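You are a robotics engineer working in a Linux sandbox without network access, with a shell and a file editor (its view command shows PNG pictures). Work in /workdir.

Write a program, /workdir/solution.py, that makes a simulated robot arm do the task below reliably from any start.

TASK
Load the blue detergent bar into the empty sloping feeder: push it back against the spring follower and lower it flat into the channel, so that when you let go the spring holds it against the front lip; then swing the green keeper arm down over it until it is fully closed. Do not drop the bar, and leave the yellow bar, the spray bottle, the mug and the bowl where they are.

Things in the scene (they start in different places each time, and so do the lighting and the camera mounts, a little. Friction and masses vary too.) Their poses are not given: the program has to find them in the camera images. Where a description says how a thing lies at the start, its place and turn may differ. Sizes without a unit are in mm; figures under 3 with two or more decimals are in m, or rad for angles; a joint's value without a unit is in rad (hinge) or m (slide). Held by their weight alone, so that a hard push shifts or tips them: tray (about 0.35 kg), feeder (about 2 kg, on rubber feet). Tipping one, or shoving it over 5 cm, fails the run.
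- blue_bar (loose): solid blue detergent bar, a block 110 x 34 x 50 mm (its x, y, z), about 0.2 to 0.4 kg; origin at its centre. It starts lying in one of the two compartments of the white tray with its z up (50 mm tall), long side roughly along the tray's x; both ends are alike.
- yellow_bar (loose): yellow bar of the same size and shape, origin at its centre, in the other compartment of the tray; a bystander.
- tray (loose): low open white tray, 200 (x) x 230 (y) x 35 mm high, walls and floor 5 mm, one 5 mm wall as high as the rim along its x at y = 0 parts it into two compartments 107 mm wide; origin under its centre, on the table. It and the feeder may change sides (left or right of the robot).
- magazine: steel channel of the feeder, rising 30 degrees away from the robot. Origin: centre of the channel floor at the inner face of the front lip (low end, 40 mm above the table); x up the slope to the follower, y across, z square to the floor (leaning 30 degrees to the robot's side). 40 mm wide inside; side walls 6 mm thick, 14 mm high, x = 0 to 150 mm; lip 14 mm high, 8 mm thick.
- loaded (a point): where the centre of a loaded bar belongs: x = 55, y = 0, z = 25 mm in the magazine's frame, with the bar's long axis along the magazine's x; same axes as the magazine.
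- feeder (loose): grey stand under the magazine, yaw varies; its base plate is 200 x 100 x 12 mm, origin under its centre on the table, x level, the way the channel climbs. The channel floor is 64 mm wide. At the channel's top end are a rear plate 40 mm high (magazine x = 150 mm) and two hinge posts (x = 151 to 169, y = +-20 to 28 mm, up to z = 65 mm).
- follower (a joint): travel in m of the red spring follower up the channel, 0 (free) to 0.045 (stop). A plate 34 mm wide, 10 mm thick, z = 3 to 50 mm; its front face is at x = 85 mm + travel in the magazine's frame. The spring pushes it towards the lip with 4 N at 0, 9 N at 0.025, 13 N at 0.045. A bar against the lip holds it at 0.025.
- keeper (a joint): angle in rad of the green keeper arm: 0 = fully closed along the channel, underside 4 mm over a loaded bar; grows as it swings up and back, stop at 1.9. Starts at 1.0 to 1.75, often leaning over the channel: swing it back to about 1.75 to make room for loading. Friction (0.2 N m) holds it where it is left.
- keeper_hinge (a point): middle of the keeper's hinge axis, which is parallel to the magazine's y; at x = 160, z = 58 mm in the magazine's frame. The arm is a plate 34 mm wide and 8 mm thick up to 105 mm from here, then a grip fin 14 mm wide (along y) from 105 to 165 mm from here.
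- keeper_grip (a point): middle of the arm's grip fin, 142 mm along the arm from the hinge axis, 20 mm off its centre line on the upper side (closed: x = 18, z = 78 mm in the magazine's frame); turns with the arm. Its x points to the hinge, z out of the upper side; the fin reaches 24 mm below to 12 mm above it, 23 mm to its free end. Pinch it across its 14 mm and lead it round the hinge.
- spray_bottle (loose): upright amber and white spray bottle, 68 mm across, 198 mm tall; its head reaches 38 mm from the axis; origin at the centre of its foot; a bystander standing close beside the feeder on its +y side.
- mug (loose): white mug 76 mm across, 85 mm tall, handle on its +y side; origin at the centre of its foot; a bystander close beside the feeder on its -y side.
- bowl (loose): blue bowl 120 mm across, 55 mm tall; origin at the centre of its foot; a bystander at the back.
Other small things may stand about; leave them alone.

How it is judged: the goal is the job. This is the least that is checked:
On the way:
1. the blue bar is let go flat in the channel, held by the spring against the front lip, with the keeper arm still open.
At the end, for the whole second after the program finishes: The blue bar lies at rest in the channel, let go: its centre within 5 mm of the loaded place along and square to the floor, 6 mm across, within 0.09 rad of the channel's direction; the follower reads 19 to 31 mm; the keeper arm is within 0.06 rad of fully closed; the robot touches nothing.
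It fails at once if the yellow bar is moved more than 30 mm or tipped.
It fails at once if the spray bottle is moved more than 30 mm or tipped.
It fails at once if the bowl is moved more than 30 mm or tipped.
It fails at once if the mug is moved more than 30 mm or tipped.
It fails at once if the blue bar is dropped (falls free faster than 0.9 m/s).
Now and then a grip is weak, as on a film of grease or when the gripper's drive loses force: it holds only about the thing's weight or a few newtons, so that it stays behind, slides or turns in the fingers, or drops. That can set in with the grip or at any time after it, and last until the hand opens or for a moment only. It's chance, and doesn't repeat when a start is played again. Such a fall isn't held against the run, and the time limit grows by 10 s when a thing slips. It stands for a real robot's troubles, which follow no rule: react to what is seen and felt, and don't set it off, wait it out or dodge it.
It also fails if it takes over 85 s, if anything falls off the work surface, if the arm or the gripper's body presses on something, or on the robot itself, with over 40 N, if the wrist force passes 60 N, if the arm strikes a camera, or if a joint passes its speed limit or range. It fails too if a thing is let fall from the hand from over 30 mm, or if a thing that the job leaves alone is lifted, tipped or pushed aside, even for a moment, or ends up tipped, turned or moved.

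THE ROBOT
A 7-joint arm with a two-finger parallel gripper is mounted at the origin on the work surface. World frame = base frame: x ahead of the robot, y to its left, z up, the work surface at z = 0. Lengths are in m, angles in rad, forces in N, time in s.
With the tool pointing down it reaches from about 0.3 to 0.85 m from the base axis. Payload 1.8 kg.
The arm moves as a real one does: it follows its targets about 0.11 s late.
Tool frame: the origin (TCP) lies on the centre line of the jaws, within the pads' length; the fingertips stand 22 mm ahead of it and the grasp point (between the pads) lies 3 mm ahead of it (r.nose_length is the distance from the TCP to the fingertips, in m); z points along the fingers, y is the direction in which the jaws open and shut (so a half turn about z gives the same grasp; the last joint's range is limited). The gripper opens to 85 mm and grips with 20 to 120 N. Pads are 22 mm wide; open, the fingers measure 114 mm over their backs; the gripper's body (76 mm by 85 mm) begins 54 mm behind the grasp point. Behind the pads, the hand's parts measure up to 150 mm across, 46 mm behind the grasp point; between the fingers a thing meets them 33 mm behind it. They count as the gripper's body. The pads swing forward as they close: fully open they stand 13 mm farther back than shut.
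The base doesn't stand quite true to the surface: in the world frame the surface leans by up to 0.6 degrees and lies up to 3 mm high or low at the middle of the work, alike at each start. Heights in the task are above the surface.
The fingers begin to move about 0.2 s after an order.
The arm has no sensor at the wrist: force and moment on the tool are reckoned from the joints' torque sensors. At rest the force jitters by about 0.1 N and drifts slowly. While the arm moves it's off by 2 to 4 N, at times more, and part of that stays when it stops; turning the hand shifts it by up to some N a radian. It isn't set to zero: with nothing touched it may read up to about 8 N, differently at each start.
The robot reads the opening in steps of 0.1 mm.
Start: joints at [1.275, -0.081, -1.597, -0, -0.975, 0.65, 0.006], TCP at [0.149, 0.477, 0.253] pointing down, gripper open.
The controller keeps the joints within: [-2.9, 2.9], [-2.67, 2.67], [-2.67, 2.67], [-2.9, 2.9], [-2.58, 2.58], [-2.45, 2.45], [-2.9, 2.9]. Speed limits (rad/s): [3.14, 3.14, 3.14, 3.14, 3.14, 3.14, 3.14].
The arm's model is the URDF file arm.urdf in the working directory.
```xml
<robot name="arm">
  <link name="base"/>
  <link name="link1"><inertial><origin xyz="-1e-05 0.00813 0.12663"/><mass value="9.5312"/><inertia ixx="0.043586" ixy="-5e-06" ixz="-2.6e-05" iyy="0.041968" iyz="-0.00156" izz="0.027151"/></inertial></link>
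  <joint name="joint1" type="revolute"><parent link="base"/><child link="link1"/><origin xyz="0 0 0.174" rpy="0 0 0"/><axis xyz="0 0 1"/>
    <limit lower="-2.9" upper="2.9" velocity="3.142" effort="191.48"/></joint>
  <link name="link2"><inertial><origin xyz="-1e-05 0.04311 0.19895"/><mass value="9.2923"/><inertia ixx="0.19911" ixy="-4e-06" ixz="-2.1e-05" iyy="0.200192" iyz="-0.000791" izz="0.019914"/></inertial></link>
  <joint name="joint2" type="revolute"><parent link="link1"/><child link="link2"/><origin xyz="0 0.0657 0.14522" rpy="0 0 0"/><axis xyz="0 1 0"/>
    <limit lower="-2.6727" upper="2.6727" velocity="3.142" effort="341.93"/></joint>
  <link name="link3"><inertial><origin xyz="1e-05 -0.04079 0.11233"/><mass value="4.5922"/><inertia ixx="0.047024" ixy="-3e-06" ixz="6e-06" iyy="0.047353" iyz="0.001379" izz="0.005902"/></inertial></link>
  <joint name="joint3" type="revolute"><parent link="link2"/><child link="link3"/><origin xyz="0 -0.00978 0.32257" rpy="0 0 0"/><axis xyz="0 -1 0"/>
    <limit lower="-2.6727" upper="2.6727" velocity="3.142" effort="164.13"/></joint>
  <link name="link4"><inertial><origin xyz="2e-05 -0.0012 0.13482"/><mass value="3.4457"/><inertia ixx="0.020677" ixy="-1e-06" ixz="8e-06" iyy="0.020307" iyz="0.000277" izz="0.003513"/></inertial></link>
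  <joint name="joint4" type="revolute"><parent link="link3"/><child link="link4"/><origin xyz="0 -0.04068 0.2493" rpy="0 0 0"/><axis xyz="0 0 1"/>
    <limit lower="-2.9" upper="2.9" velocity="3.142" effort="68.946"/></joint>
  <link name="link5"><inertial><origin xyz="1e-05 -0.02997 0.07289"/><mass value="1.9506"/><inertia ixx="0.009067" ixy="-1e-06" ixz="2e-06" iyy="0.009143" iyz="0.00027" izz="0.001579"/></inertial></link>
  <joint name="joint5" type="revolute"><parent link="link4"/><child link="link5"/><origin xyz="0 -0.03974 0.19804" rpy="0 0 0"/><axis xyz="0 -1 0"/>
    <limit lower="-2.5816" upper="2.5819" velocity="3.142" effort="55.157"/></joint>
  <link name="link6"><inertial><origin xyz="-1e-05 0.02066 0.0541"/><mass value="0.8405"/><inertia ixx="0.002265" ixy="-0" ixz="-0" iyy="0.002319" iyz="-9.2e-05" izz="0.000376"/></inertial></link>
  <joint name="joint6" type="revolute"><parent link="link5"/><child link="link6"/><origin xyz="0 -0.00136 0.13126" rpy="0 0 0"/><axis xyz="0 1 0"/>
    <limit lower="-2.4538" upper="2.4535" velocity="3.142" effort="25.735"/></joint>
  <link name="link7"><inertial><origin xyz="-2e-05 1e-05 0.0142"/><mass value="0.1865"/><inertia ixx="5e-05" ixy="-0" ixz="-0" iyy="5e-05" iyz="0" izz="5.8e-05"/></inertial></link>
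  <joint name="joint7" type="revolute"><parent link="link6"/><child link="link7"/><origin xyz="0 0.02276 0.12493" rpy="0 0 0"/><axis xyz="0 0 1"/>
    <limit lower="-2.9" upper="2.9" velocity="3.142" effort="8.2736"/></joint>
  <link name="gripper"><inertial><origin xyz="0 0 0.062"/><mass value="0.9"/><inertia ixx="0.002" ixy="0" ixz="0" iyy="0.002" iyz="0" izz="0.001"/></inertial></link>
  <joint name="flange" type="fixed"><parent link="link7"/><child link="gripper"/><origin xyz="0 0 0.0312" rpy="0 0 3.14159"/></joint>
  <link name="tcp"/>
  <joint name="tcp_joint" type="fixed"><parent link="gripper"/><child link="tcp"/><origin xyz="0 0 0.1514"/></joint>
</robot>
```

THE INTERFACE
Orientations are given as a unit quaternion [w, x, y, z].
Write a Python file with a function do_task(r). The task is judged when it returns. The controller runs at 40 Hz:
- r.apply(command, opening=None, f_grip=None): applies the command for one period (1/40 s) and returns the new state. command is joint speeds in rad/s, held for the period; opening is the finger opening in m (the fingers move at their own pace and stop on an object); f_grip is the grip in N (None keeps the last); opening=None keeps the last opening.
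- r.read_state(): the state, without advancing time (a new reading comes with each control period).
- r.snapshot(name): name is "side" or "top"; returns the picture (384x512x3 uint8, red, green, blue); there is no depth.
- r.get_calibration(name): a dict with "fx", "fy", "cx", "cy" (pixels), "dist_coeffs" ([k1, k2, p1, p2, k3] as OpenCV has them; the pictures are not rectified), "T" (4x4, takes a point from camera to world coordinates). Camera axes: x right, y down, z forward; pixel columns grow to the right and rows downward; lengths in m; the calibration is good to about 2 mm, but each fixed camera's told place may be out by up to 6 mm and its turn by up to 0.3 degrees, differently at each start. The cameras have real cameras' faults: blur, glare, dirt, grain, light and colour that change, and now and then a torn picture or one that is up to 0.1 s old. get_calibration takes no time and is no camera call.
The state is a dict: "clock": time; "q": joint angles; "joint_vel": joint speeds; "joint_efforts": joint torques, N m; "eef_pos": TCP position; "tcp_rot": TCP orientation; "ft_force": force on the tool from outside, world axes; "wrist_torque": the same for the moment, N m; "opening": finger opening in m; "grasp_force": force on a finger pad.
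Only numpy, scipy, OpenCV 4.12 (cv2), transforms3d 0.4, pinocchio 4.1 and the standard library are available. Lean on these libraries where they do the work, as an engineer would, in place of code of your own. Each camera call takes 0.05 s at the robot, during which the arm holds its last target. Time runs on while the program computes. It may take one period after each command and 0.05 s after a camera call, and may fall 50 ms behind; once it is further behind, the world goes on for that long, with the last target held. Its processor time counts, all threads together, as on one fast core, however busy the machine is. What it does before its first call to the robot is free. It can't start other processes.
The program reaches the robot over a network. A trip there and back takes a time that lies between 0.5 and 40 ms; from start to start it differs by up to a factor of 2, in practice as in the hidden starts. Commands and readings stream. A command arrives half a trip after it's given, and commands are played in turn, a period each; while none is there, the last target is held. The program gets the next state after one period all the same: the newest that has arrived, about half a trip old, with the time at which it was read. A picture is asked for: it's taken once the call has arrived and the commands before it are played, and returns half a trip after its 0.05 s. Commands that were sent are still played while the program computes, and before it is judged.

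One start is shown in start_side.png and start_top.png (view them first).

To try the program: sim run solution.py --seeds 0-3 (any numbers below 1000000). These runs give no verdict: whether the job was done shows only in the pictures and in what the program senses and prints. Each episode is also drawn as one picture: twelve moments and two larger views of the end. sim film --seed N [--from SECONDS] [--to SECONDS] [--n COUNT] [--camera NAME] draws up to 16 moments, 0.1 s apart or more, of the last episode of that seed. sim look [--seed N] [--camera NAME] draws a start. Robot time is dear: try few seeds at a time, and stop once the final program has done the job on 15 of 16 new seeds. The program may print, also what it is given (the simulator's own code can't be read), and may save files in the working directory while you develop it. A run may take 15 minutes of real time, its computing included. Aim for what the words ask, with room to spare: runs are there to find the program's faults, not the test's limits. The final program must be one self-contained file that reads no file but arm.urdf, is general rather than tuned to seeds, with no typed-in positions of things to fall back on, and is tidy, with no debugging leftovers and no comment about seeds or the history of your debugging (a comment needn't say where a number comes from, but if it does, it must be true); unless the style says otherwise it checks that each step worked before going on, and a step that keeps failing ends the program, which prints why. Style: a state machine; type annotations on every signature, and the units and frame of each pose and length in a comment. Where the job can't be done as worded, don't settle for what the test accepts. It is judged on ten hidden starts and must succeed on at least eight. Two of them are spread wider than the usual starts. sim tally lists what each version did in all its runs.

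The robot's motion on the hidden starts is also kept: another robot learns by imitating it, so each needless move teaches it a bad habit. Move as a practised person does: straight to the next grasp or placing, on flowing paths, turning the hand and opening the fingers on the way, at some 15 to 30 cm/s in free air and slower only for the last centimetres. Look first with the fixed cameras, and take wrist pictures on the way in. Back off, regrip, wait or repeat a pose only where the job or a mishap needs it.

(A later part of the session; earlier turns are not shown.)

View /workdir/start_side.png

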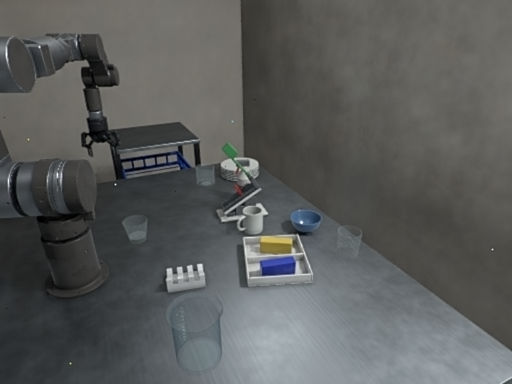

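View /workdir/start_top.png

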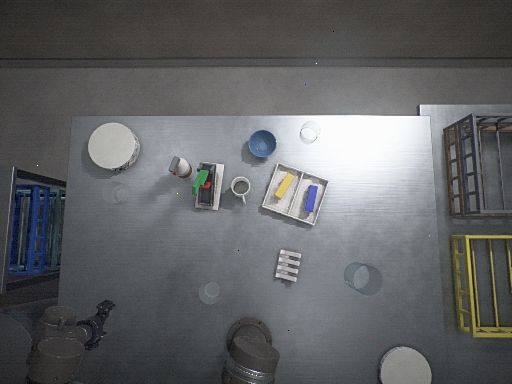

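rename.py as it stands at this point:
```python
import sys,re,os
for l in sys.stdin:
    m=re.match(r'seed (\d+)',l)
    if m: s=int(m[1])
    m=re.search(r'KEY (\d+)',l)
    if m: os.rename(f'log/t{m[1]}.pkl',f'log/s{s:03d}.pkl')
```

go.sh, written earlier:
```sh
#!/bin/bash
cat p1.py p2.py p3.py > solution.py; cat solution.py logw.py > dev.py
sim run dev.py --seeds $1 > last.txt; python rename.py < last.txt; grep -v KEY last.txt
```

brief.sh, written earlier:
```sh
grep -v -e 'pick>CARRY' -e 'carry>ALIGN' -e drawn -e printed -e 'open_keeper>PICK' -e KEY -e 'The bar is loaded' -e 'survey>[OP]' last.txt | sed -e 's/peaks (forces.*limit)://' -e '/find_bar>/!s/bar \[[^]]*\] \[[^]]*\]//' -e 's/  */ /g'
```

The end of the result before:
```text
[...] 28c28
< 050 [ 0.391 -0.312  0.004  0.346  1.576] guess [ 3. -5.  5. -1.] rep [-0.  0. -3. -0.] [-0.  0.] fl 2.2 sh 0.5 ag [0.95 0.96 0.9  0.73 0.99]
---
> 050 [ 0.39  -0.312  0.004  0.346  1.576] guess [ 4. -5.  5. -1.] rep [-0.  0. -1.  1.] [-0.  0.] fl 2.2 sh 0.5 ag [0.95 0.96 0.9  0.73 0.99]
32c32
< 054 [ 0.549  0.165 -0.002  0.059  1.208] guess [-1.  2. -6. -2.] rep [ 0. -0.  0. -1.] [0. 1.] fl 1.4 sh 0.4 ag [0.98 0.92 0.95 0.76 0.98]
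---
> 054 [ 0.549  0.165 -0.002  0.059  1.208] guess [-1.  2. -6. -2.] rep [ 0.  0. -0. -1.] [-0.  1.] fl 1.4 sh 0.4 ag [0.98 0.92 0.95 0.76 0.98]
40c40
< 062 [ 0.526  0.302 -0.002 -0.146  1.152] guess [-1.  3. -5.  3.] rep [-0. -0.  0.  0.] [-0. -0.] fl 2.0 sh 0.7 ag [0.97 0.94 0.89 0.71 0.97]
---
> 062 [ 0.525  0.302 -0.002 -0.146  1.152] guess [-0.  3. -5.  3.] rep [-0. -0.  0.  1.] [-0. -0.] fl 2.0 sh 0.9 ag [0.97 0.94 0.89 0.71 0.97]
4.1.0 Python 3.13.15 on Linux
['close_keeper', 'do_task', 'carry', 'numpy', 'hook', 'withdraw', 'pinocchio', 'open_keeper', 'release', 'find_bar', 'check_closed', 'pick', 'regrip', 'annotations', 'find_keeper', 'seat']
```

```bash
cd /workdir; ./go.sh 47,76,82 >/dev/null; bash brief.sh
cat > inj.py <<'E'

_sw=Loader.swing; _n=[0]
def _swing(self,legs):
    _n[0]+=1
    if _n[0] not in (1,3) and not (_n[0]==2 and self.feeder.loaded): return _sw(self,legs)
    if _n[0]==3 and not self.feeder.loaded: return _sw(self,legs)
    st=self.arm.step; k=[0]; t0=2 if not self.feeder.loaded else 25
    def step(hand,opening=None,grip=None,firm=False):
        k[0]+=1
        if k[0]==t0: opening=0.03
        if k[0]==t0+18: opening=0.0
        st(hand,opening,grip,firm)
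    self.arm.step=step
    try: return _sw(self,legs)
    finally: del self.arm.step
Loader.swing=_swing
E
cat solution.py inj.py logw.py > dev2.py; sim run dev2.py --seeds 62 > l2.txt; python rename.py < l2.txt; cat l2.txt
```

```text
seed 47: ran (28.08 s, 1.01 s of it while the program computed)
 {'wrist_N': 29.47, 'joint_speed': 0.52}
 15.8 align>HOOK k=1.75 
 17.7 hook>SEAT k=1.75 
 19.0 seat>RELEASE k=1.75 
 21.8 release>CLOSE_KEEPER k=1.76 
 25.6 close_keeper>CHECK_CLOSED k=1.76 
 26.8 check_closed>DONE k=0.02 
seed 76: ran (22.71 s, 1.03 s of it while the program computed)
 {'wrist_N': 31.71, 'joint_speed': 0.39}
 10.2 align>HOOK k=1.71 
 12.1 hook>SEAT k=1.71 
 13.6 seat>RELEASE k=1.71 
 16.5 release>CLOSE_KEEPER k=1.73 
 20.2 close_keeper>CHECK_CLOSED k=1.73 
 21.4 check_closed>DONE k=0.01 
seed 82: ran (27.0 s, 0.91 s of it while the program computed)
 {'wrist_N': 23.9, 'joint_speed': 0.49}
 14.4 align>HOOK k=1.77 
 16.3 hook>SEAT k=1.77 
 17.8 seat>RELEASE k=1.77 
 20.6 release>CLOSE_KEEPER k=1.78 
 24.5 close_keeper>CHECK_CLOSED k=1.78 
 25.7 check_closed>DONE k=0.01 
3 run
seed 62: ran (37.71 s, 0.96 s of it while the program computed)
  peaks (forces smoothed over 0.04 s; joint_speed as a share of its limit): {'wrist_N': 27.85, 'joint_speed': 0.56}
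  printed:
      0.9 survey>OPEN_KEEPER k=1.15 bar [  93.6 -641.6  -66.4] [ 8.4 29.2 29.5]
    The fin slipped out of the fingers.
      5.7 open_keeper>FIND_KEEPER k=1.15 bar [  93.6 -641.6  -66.4] [ 8.4 29.2 29.5]
      6.9 find_keeper>OPEN_KEEPER k=1.15 bar [  92.6 -641.9  -65.8] [ 8.3 29.2 29.3]
     10.3 open_keeper>PICK k=1.75 bar [  92.6 -641.9  -65.8] [ 8.3 29.2 29.3]
     15.2 pick>CARRY k=1.75 bar [  92.6 -641.9  -65.8] [ 8.3 29.2 29.3]
     19.6 carry>ALIGN k=1.75 bar [  92.6 -641.9  -65.8] [ 8.3 29.2 29.3]
     20.5 align>HOOK k=1.72 bar [ 8.8 -1.2 69.3] [-0.2 -9.7 -0.2]
     22.4 hook>SEAT k=1.72 bar [ 8.8 -1.2 69.3] [-0.2 -9.7 -0.2]
     23.8 seat>RELEASE k=1.72 bar [ 8.8 -1.2 69.3] [-0.2 -9.7 -0.2]
     26.6 release>CLOSE_KEEPER k=1.70 bar [56.4 -0.  23.9] [-0.  -0.1  0. ]
     29.2 close_keeper>CHECK_CLOSED k=1.70 bar [56.4 -0.  23.9] [-0.  -0.1  0. ]
    The keeper is not fully closed.
     30.4 check_closed>CLOSE_KEEPER k=1.18 bar [57.5  0.  23.3] [ 0.  -0.1  0.1]
     35.2 close_keeper>CHECK_CLOSED k=1.18 bar [57.5  0.  23.3] [ 0.  -0.1  0.1]
     36.4 check_closed>DONE k=0.03 bar [57.2  1.1 23.7] [ 0.1 -0.1  0.1]
    The bar is loaded and the keeper is closed.
    KEY 43640626
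seed 62 drawn, picture: /workdir/pics/film_150_62.png
1 run
```

```bash
cd /workdir; cat p1.py p2.py p3.py > solution.py; md5sum solution.py; sim run solution.py --seeds 100-107 | tee f1.txt
```

```text
1032b2a53ae4ff9c3ba4b19db0275fef  solution.py
seed 100: ran (29.06 s, 1.18 s of it while the program computed)
  peaks (forces smoothed over 0.04 s; joint_speed as a share of its limit): {'wrist_N': 29.23, 'joint_speed': 0.54}
  printed:
    The bar is loaded and the keeper is closed.
seed 101: ran (23.52 s, 0.87 s of it while the program computed)
  peaks (forces smoothed over 0.04 s; joint_speed as a share of its limit): {'wrist_N': 27.55, 'joint_speed': 0.44}
  printed:
    The bar is loaded and the keeper is closed.
seed 102: ran (30.39 s, 1.37 s of it while the program computed)
  peaks (forces smoothed over 0.04 s; joint_speed as a share of its limit): {'wrist_N': 29.73, 'joint_speed': 0.43}
  printed:
    The bar is loaded and the keeper is closed.
seed 103: ran (26.78 s, 0.94 s of it while the program computed)
  peaks (forces smoothed over 0.04 s; joint_speed as a share of its limit): {'wrist_N': 35.8, 'joint_speed': 0.46}
  printed:
    The bar is loaded and the keeper is closed.
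seed 104: ran (33.8 s, 1.15 s of it while the program computed)
  peaks (forces smoothed over 0.04 s; joint_speed as a share of its limit): {'wrist_N': 26.99, 'joint_speed': 0.53}
  printed:
    The bar slipped out of the fingers.
    The bar is loaded and the keeper is closed.
seed 105: ran (29.18 s, 1.03 s of it while the program computed)
  peaks (forces smoothed over 0.04 s; joint_speed as a share of its limit): {'wrist_N': 24.56, 'joint_speed': 0.5}
  printed:
    The bar is loaded and the keeper is closed.
seed 106: ran (23.21 s, 0.83 s of it while the program computed)
  peaks (forces smoothed over 0.04 s; joint_speed as a share of its limit): {'wrist_N': 28.92, 'joint_speed': 0.46}
  printed:
    The bar is loaded and the keeper is closed.
seed 107: ran (34.0 s, 1.63 s of it while the program computed)
  peaks (forces smoothed over 0.04 s; joint_speed as a share of its limit): {'wrist_N': 25.99, 'joint_speed': 0.43}
  printed:
    The bar is not lying in the channel.
    The bar is loaded and the keeper is closed.
seed 100 drawn, picture: /workdir/pics/film_158_100.png
seed 101 drawn, picture: /workdir/pics/film_158_101.png
seed 102 drawn, picture: /workdir/pics/film_158_102.png
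seed 103 drawn, picture: /workdir/pics/film_158_103.png
seed 104 drawn, picture: /workdir/pics/film_158_104.png
seed 105 drawn, picture: /workdir/pics/film_158_105.png
seed 106 drawn, picture: /workdir/pics/film_158_106.png
seed 107 drawn, picture: /workdir/pics/film_158_107.png
8 run
```

View /workdir/pics/film_158_107.png

View /workdir/pics/film_158_104.png

```bash
cd /workdir; sim tally | tail -4; sim film --seed 107 --from 12 --to 27 --n 16 --camera side
```

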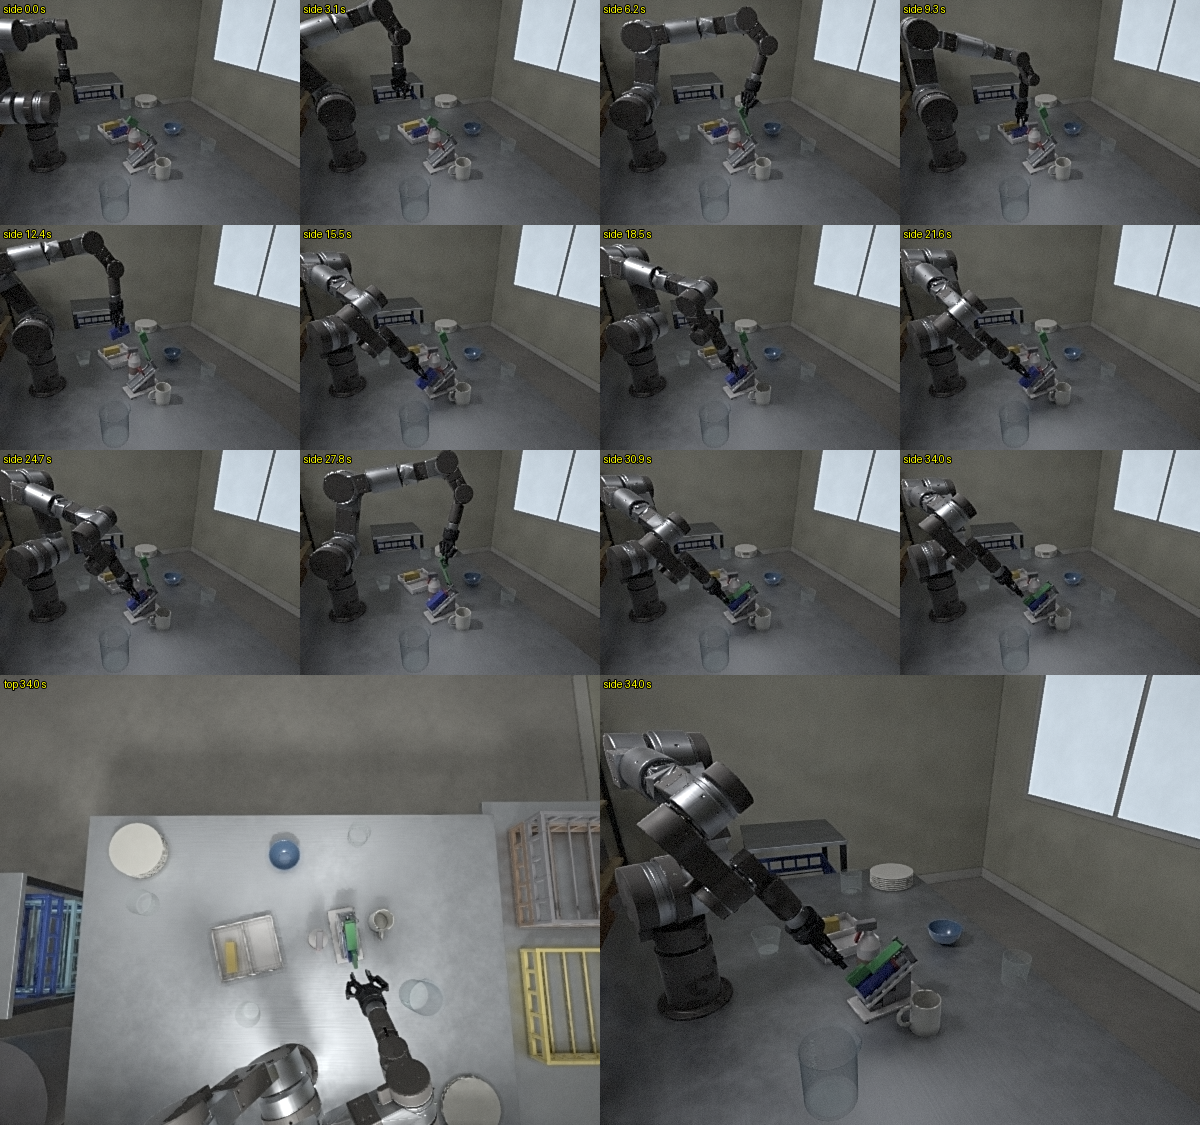

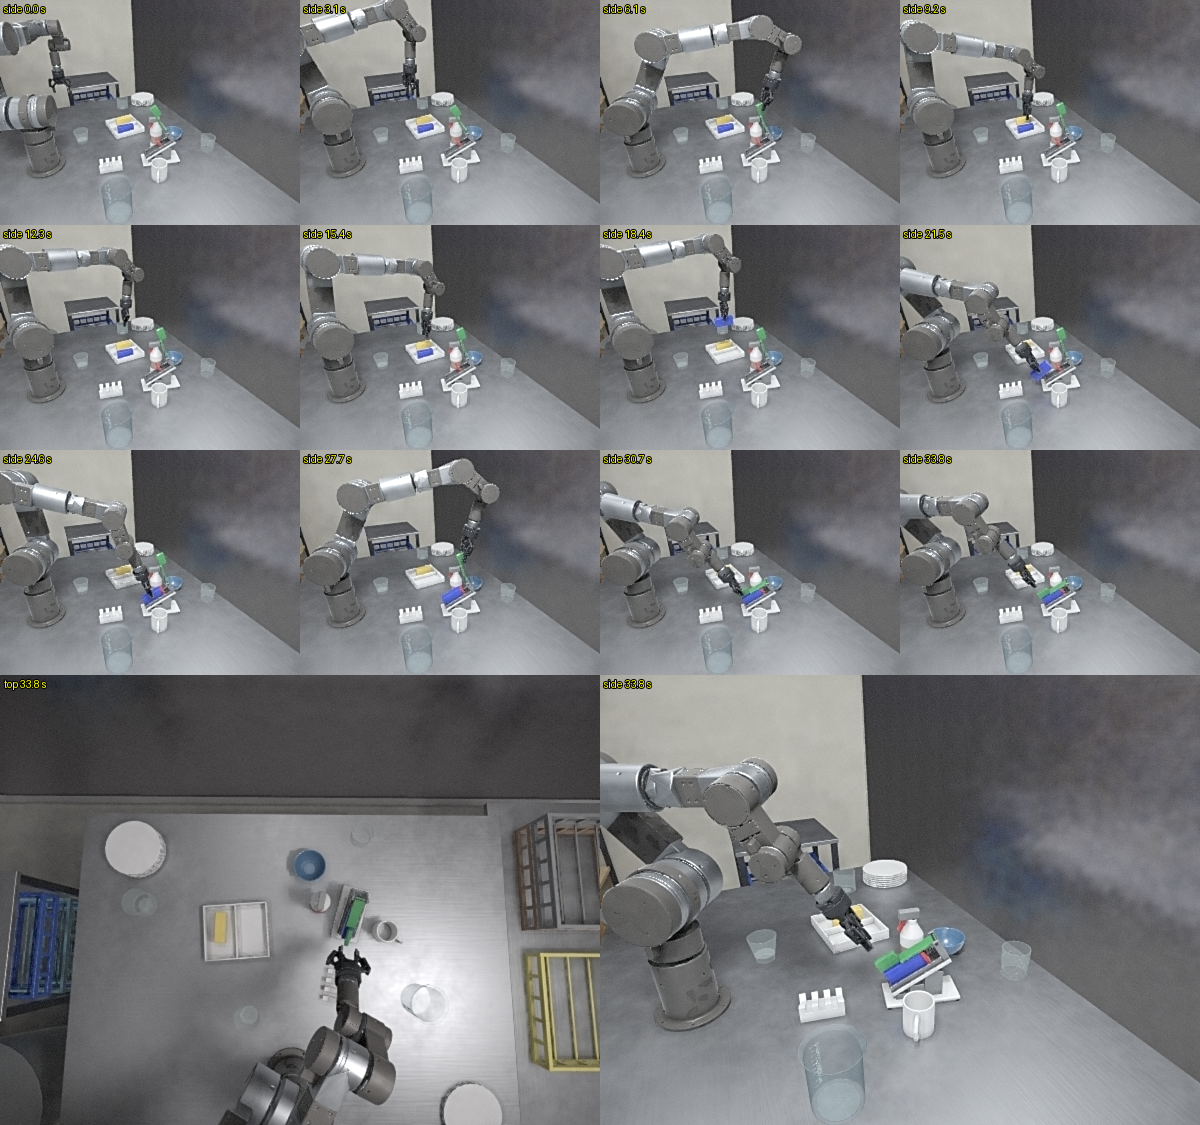

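```text
version 9, dev.py: 22 runs, on seeds 12-13,20,23,25,30,32-47; peak wrist force 33 N, highest fall 0 mm, largest shift of a thing to be left alone 0 mm
version 10, dev.py: 3 runs, on seeds 47,76,82; peak wrist force 32 N, highest fall 0 mm, largest shift of a thing to be left alone 0 mm
version 11, dev2.py: 1 runs, on seeds 62; peak wrist force 28 N, highest fall 0 mm, largest shift of a thing to be left alone 0 mm
version 12, solution.py as it stands: 8 runs, on seeds 100-107; peak wrist force 36 N, highest fall 0 mm, largest shift of a thing to be left alone 0 mm
picture: /workdir/pics/part_2_107.png
```

```bash
cd /workdir; sim run solution.py --seeds 108-115 | tee f2.txt | grep -v drawn; sim tally | tail -1; python - <<'E'
import cv2,glob,numpy as np
T=[]
for s in range(100,116):
    im=cv2.imread(sorted(glob.glob(f'/workdir/pics/film_*_{s}.png'))[-1])[675:,600:]
    f=im.astype(float); g=cv2.GaussianBlur(np.maximum(f[...,1]-np.maximum(f[...,0],f[...,2]),0),(0,0),6); y,x=np.unravel_index(g.argmax(),g.shape)
    c=cv2.resize(im[max(y-45,0):y+75,x-65:x+65],(390,360),interpolation=cv2.INTER_CUBIC); cv2.putText(c,str(s),(5,25),0,.8,(0,255,255),2); T.append(c)
cv2.imwrite('/tmp/e.png',np.vstack([np.hstack(T[i:i+4]) for i in range(0,16,4)]))
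E
```

View /tmp/e.png

```text
seed 108: ran (28.2 s, 1.23 s of it while the program computed)
  peaks (forces smoothed over 0.04 s; joint_speed as a share of its limit): {'wrist_N': 26.74, 'joint_speed': 0.49}
  printed:
    The bar is loaded and the keeper is closed.
seed 109: ran (26.37 s, 0.89 s of it while the program computed)
  peaks (forces smoothed over 0.04 s; joint_speed as a share of its limit): {'wrist_N': 33.32, 'joint_speed': 0.45}
  printed:
    The bar is loaded and the keeper is closed.
seed 110: ran (26.7 s, 0.85 s of it while the program computed)
  peaks (forces smoothed over 0.04 s; joint_speed as a share of its limit): {'wrist_N': 28.1, 'joint_speed': 0.42}
  printed:
    The bar is loaded and the keeper is closed.
seed 111: ran (30.43 s, 1.27 s of it while the program computed)
  peaks (forces smoothed over 0.04 s; joint_speed as a share of its limit): {'wrist_N': 24.7, 'joint_speed': 0.36}
  printed:
    The bar is loaded and the keeper is closed.
seed 112: ran (28.53 s, 1.0 s of it while the program computed)
  peaks (forces smoothed over 0.04 s; joint_speed as a share of its limit): {'wrist_N': 29.38, 'joint_speed': 0.55}
  printed:
    The bar is loaded and the keeper is closed.
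seed 113: ran (28.37 s, 1.07 s of it while the program computed)
  peaks (forces smoothed over 0.04 s; joint_speed as a share of its limit): {'wrist_N': 27.91, 'joint_speed': 0.5}
  printed:
    The bar is loaded and the keeper is closed.
seed 114: ran (26.38 s, 0.89 s of it while the program computed)
  peaks (forces smoothed over 0.04 s; joint_speed as a share of its limit): {'wrist_N': 33.69, 'joint_speed': 0.46}
  printed:
    The bar is loaded and the keeper is closed.
seed 115: ran (26.03 s, 0.88 s of it while the program computed)
  peaks (forces smoothed over 0.04 s; joint_speed as a share of its limit): {'wrist_N': 34.03, 'joint_speed': 0.46}
  printed:
    The bar is loaded and the keeper is closed.
8 run
version 12, solution.py as it stands: 16 runs, on seeds 100-115; peak wrist force 36 N, highest fall 0 mm, largest shift of a thing to be left alone 0 mm
```

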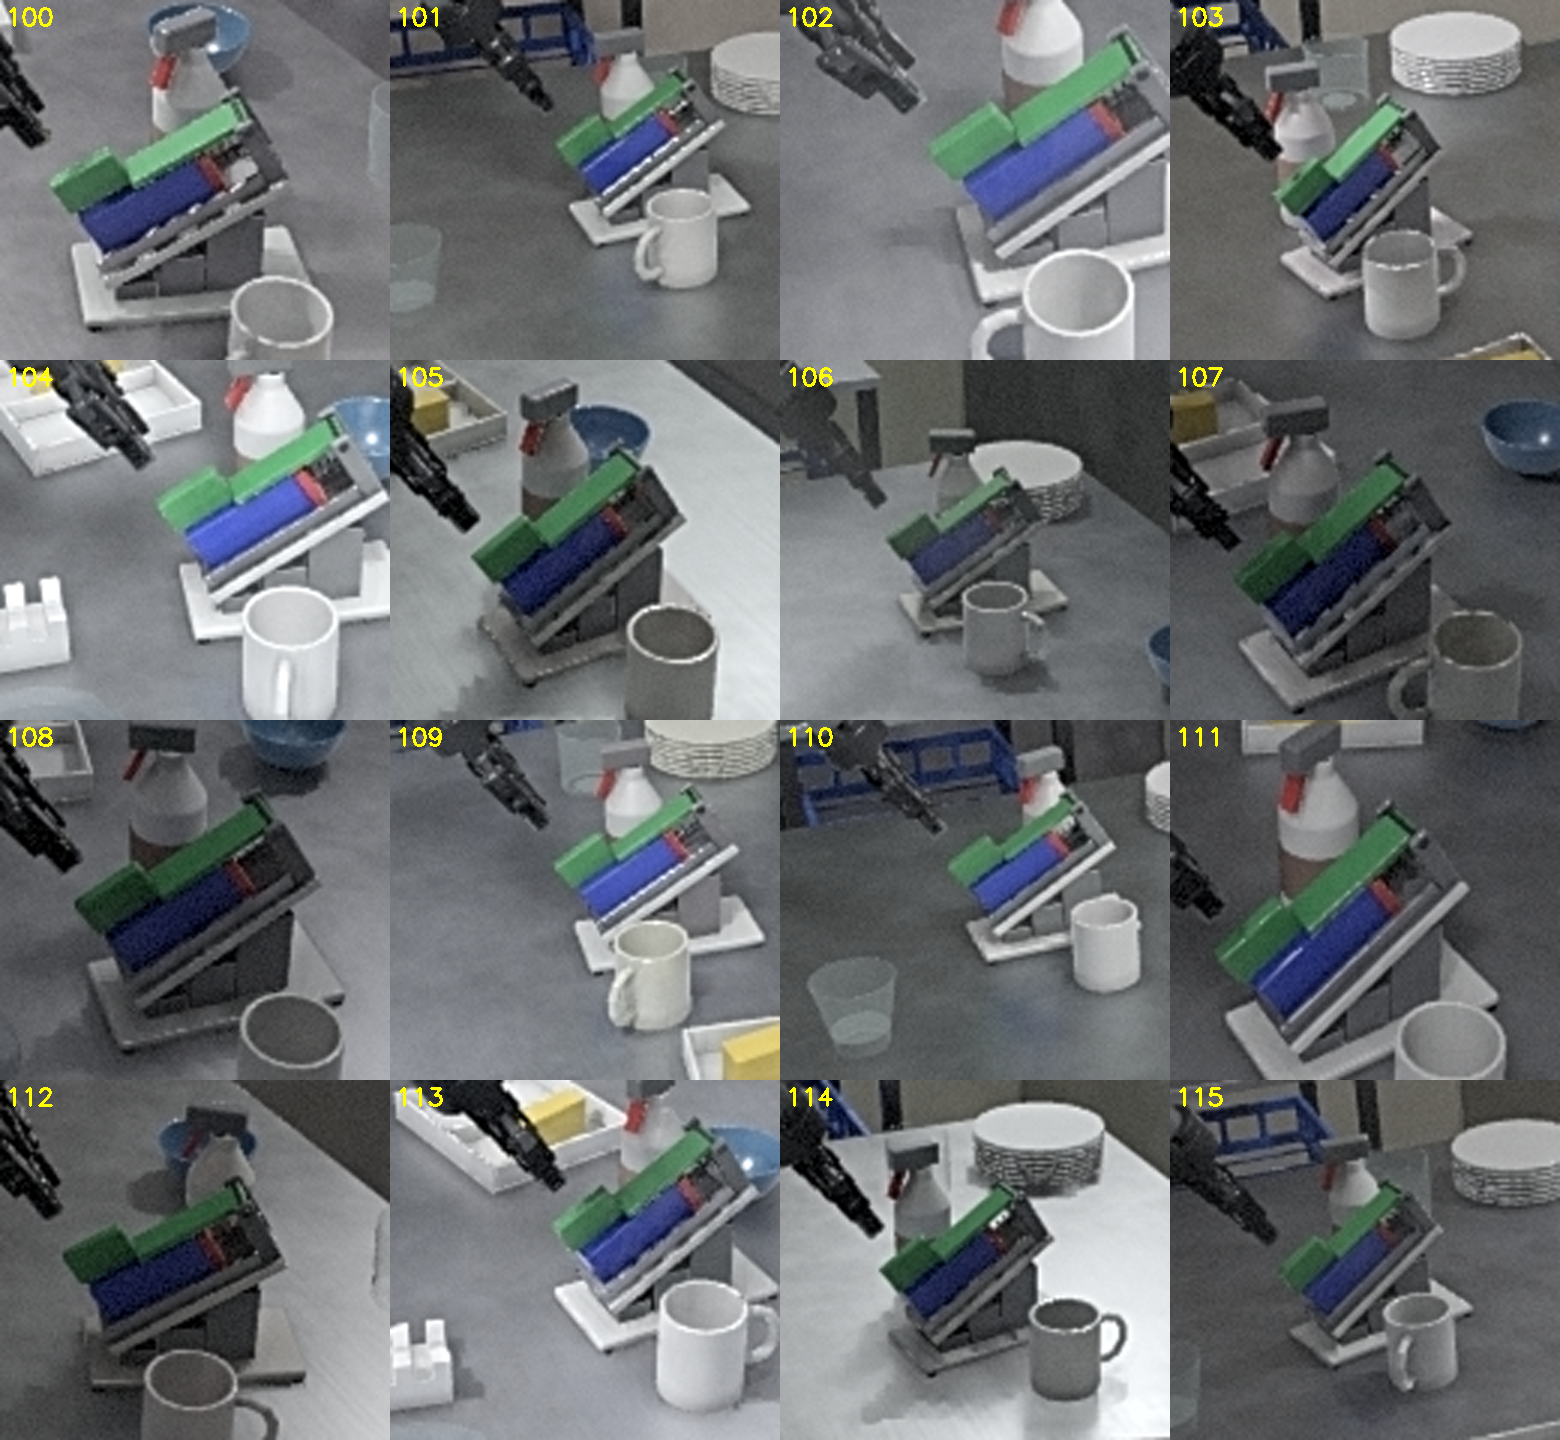

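View /workdir/pics/part_2_107.png

```bash
cd /workdir; md5sum solution.py; wc -l solution.py; grep -n -i -E 'seed|NOTE|debug|open\(|pickle|TODO' solution.py; grep -n 'print(' solution.py | wc -l
```

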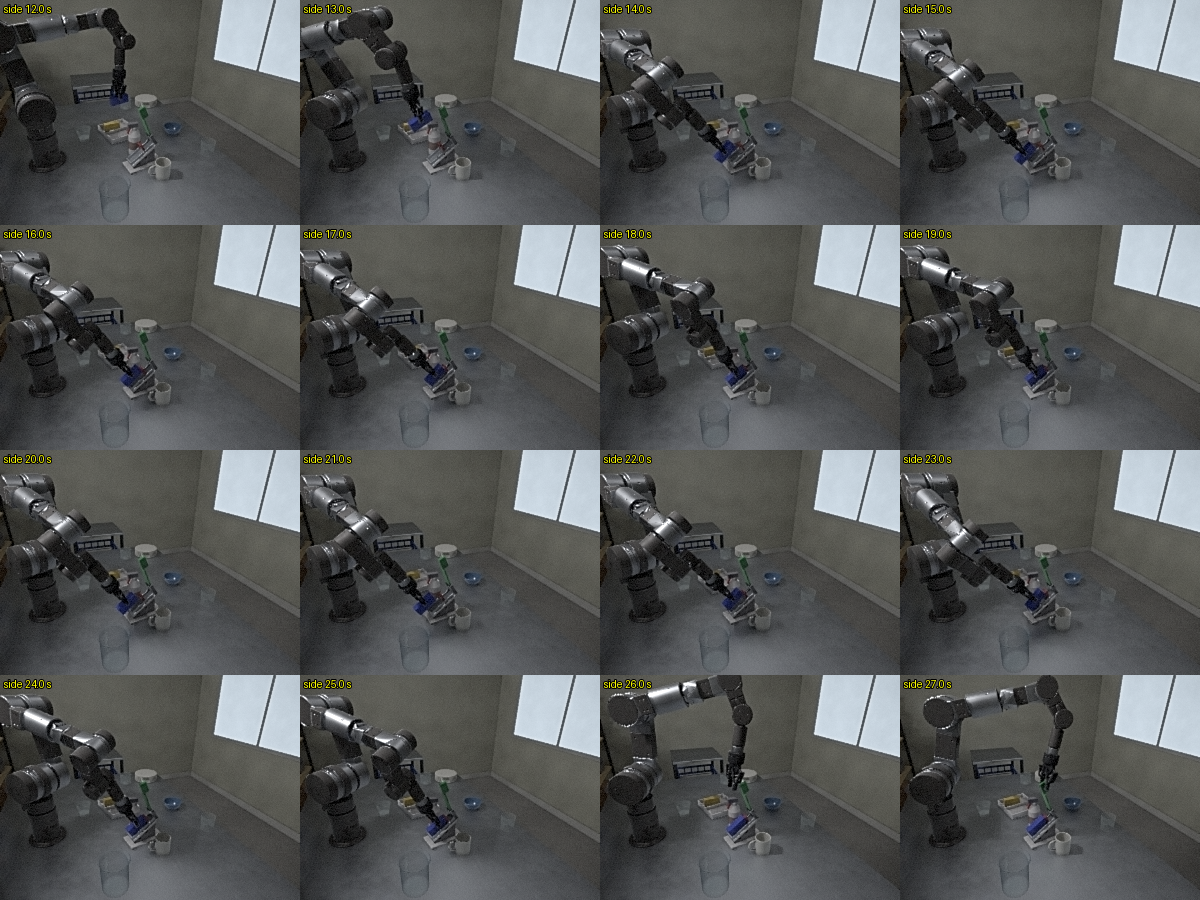

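```text
1032b2a53ae4ff9c3ba4b19db0275fef  solution.py
1101 solution.py
14
```

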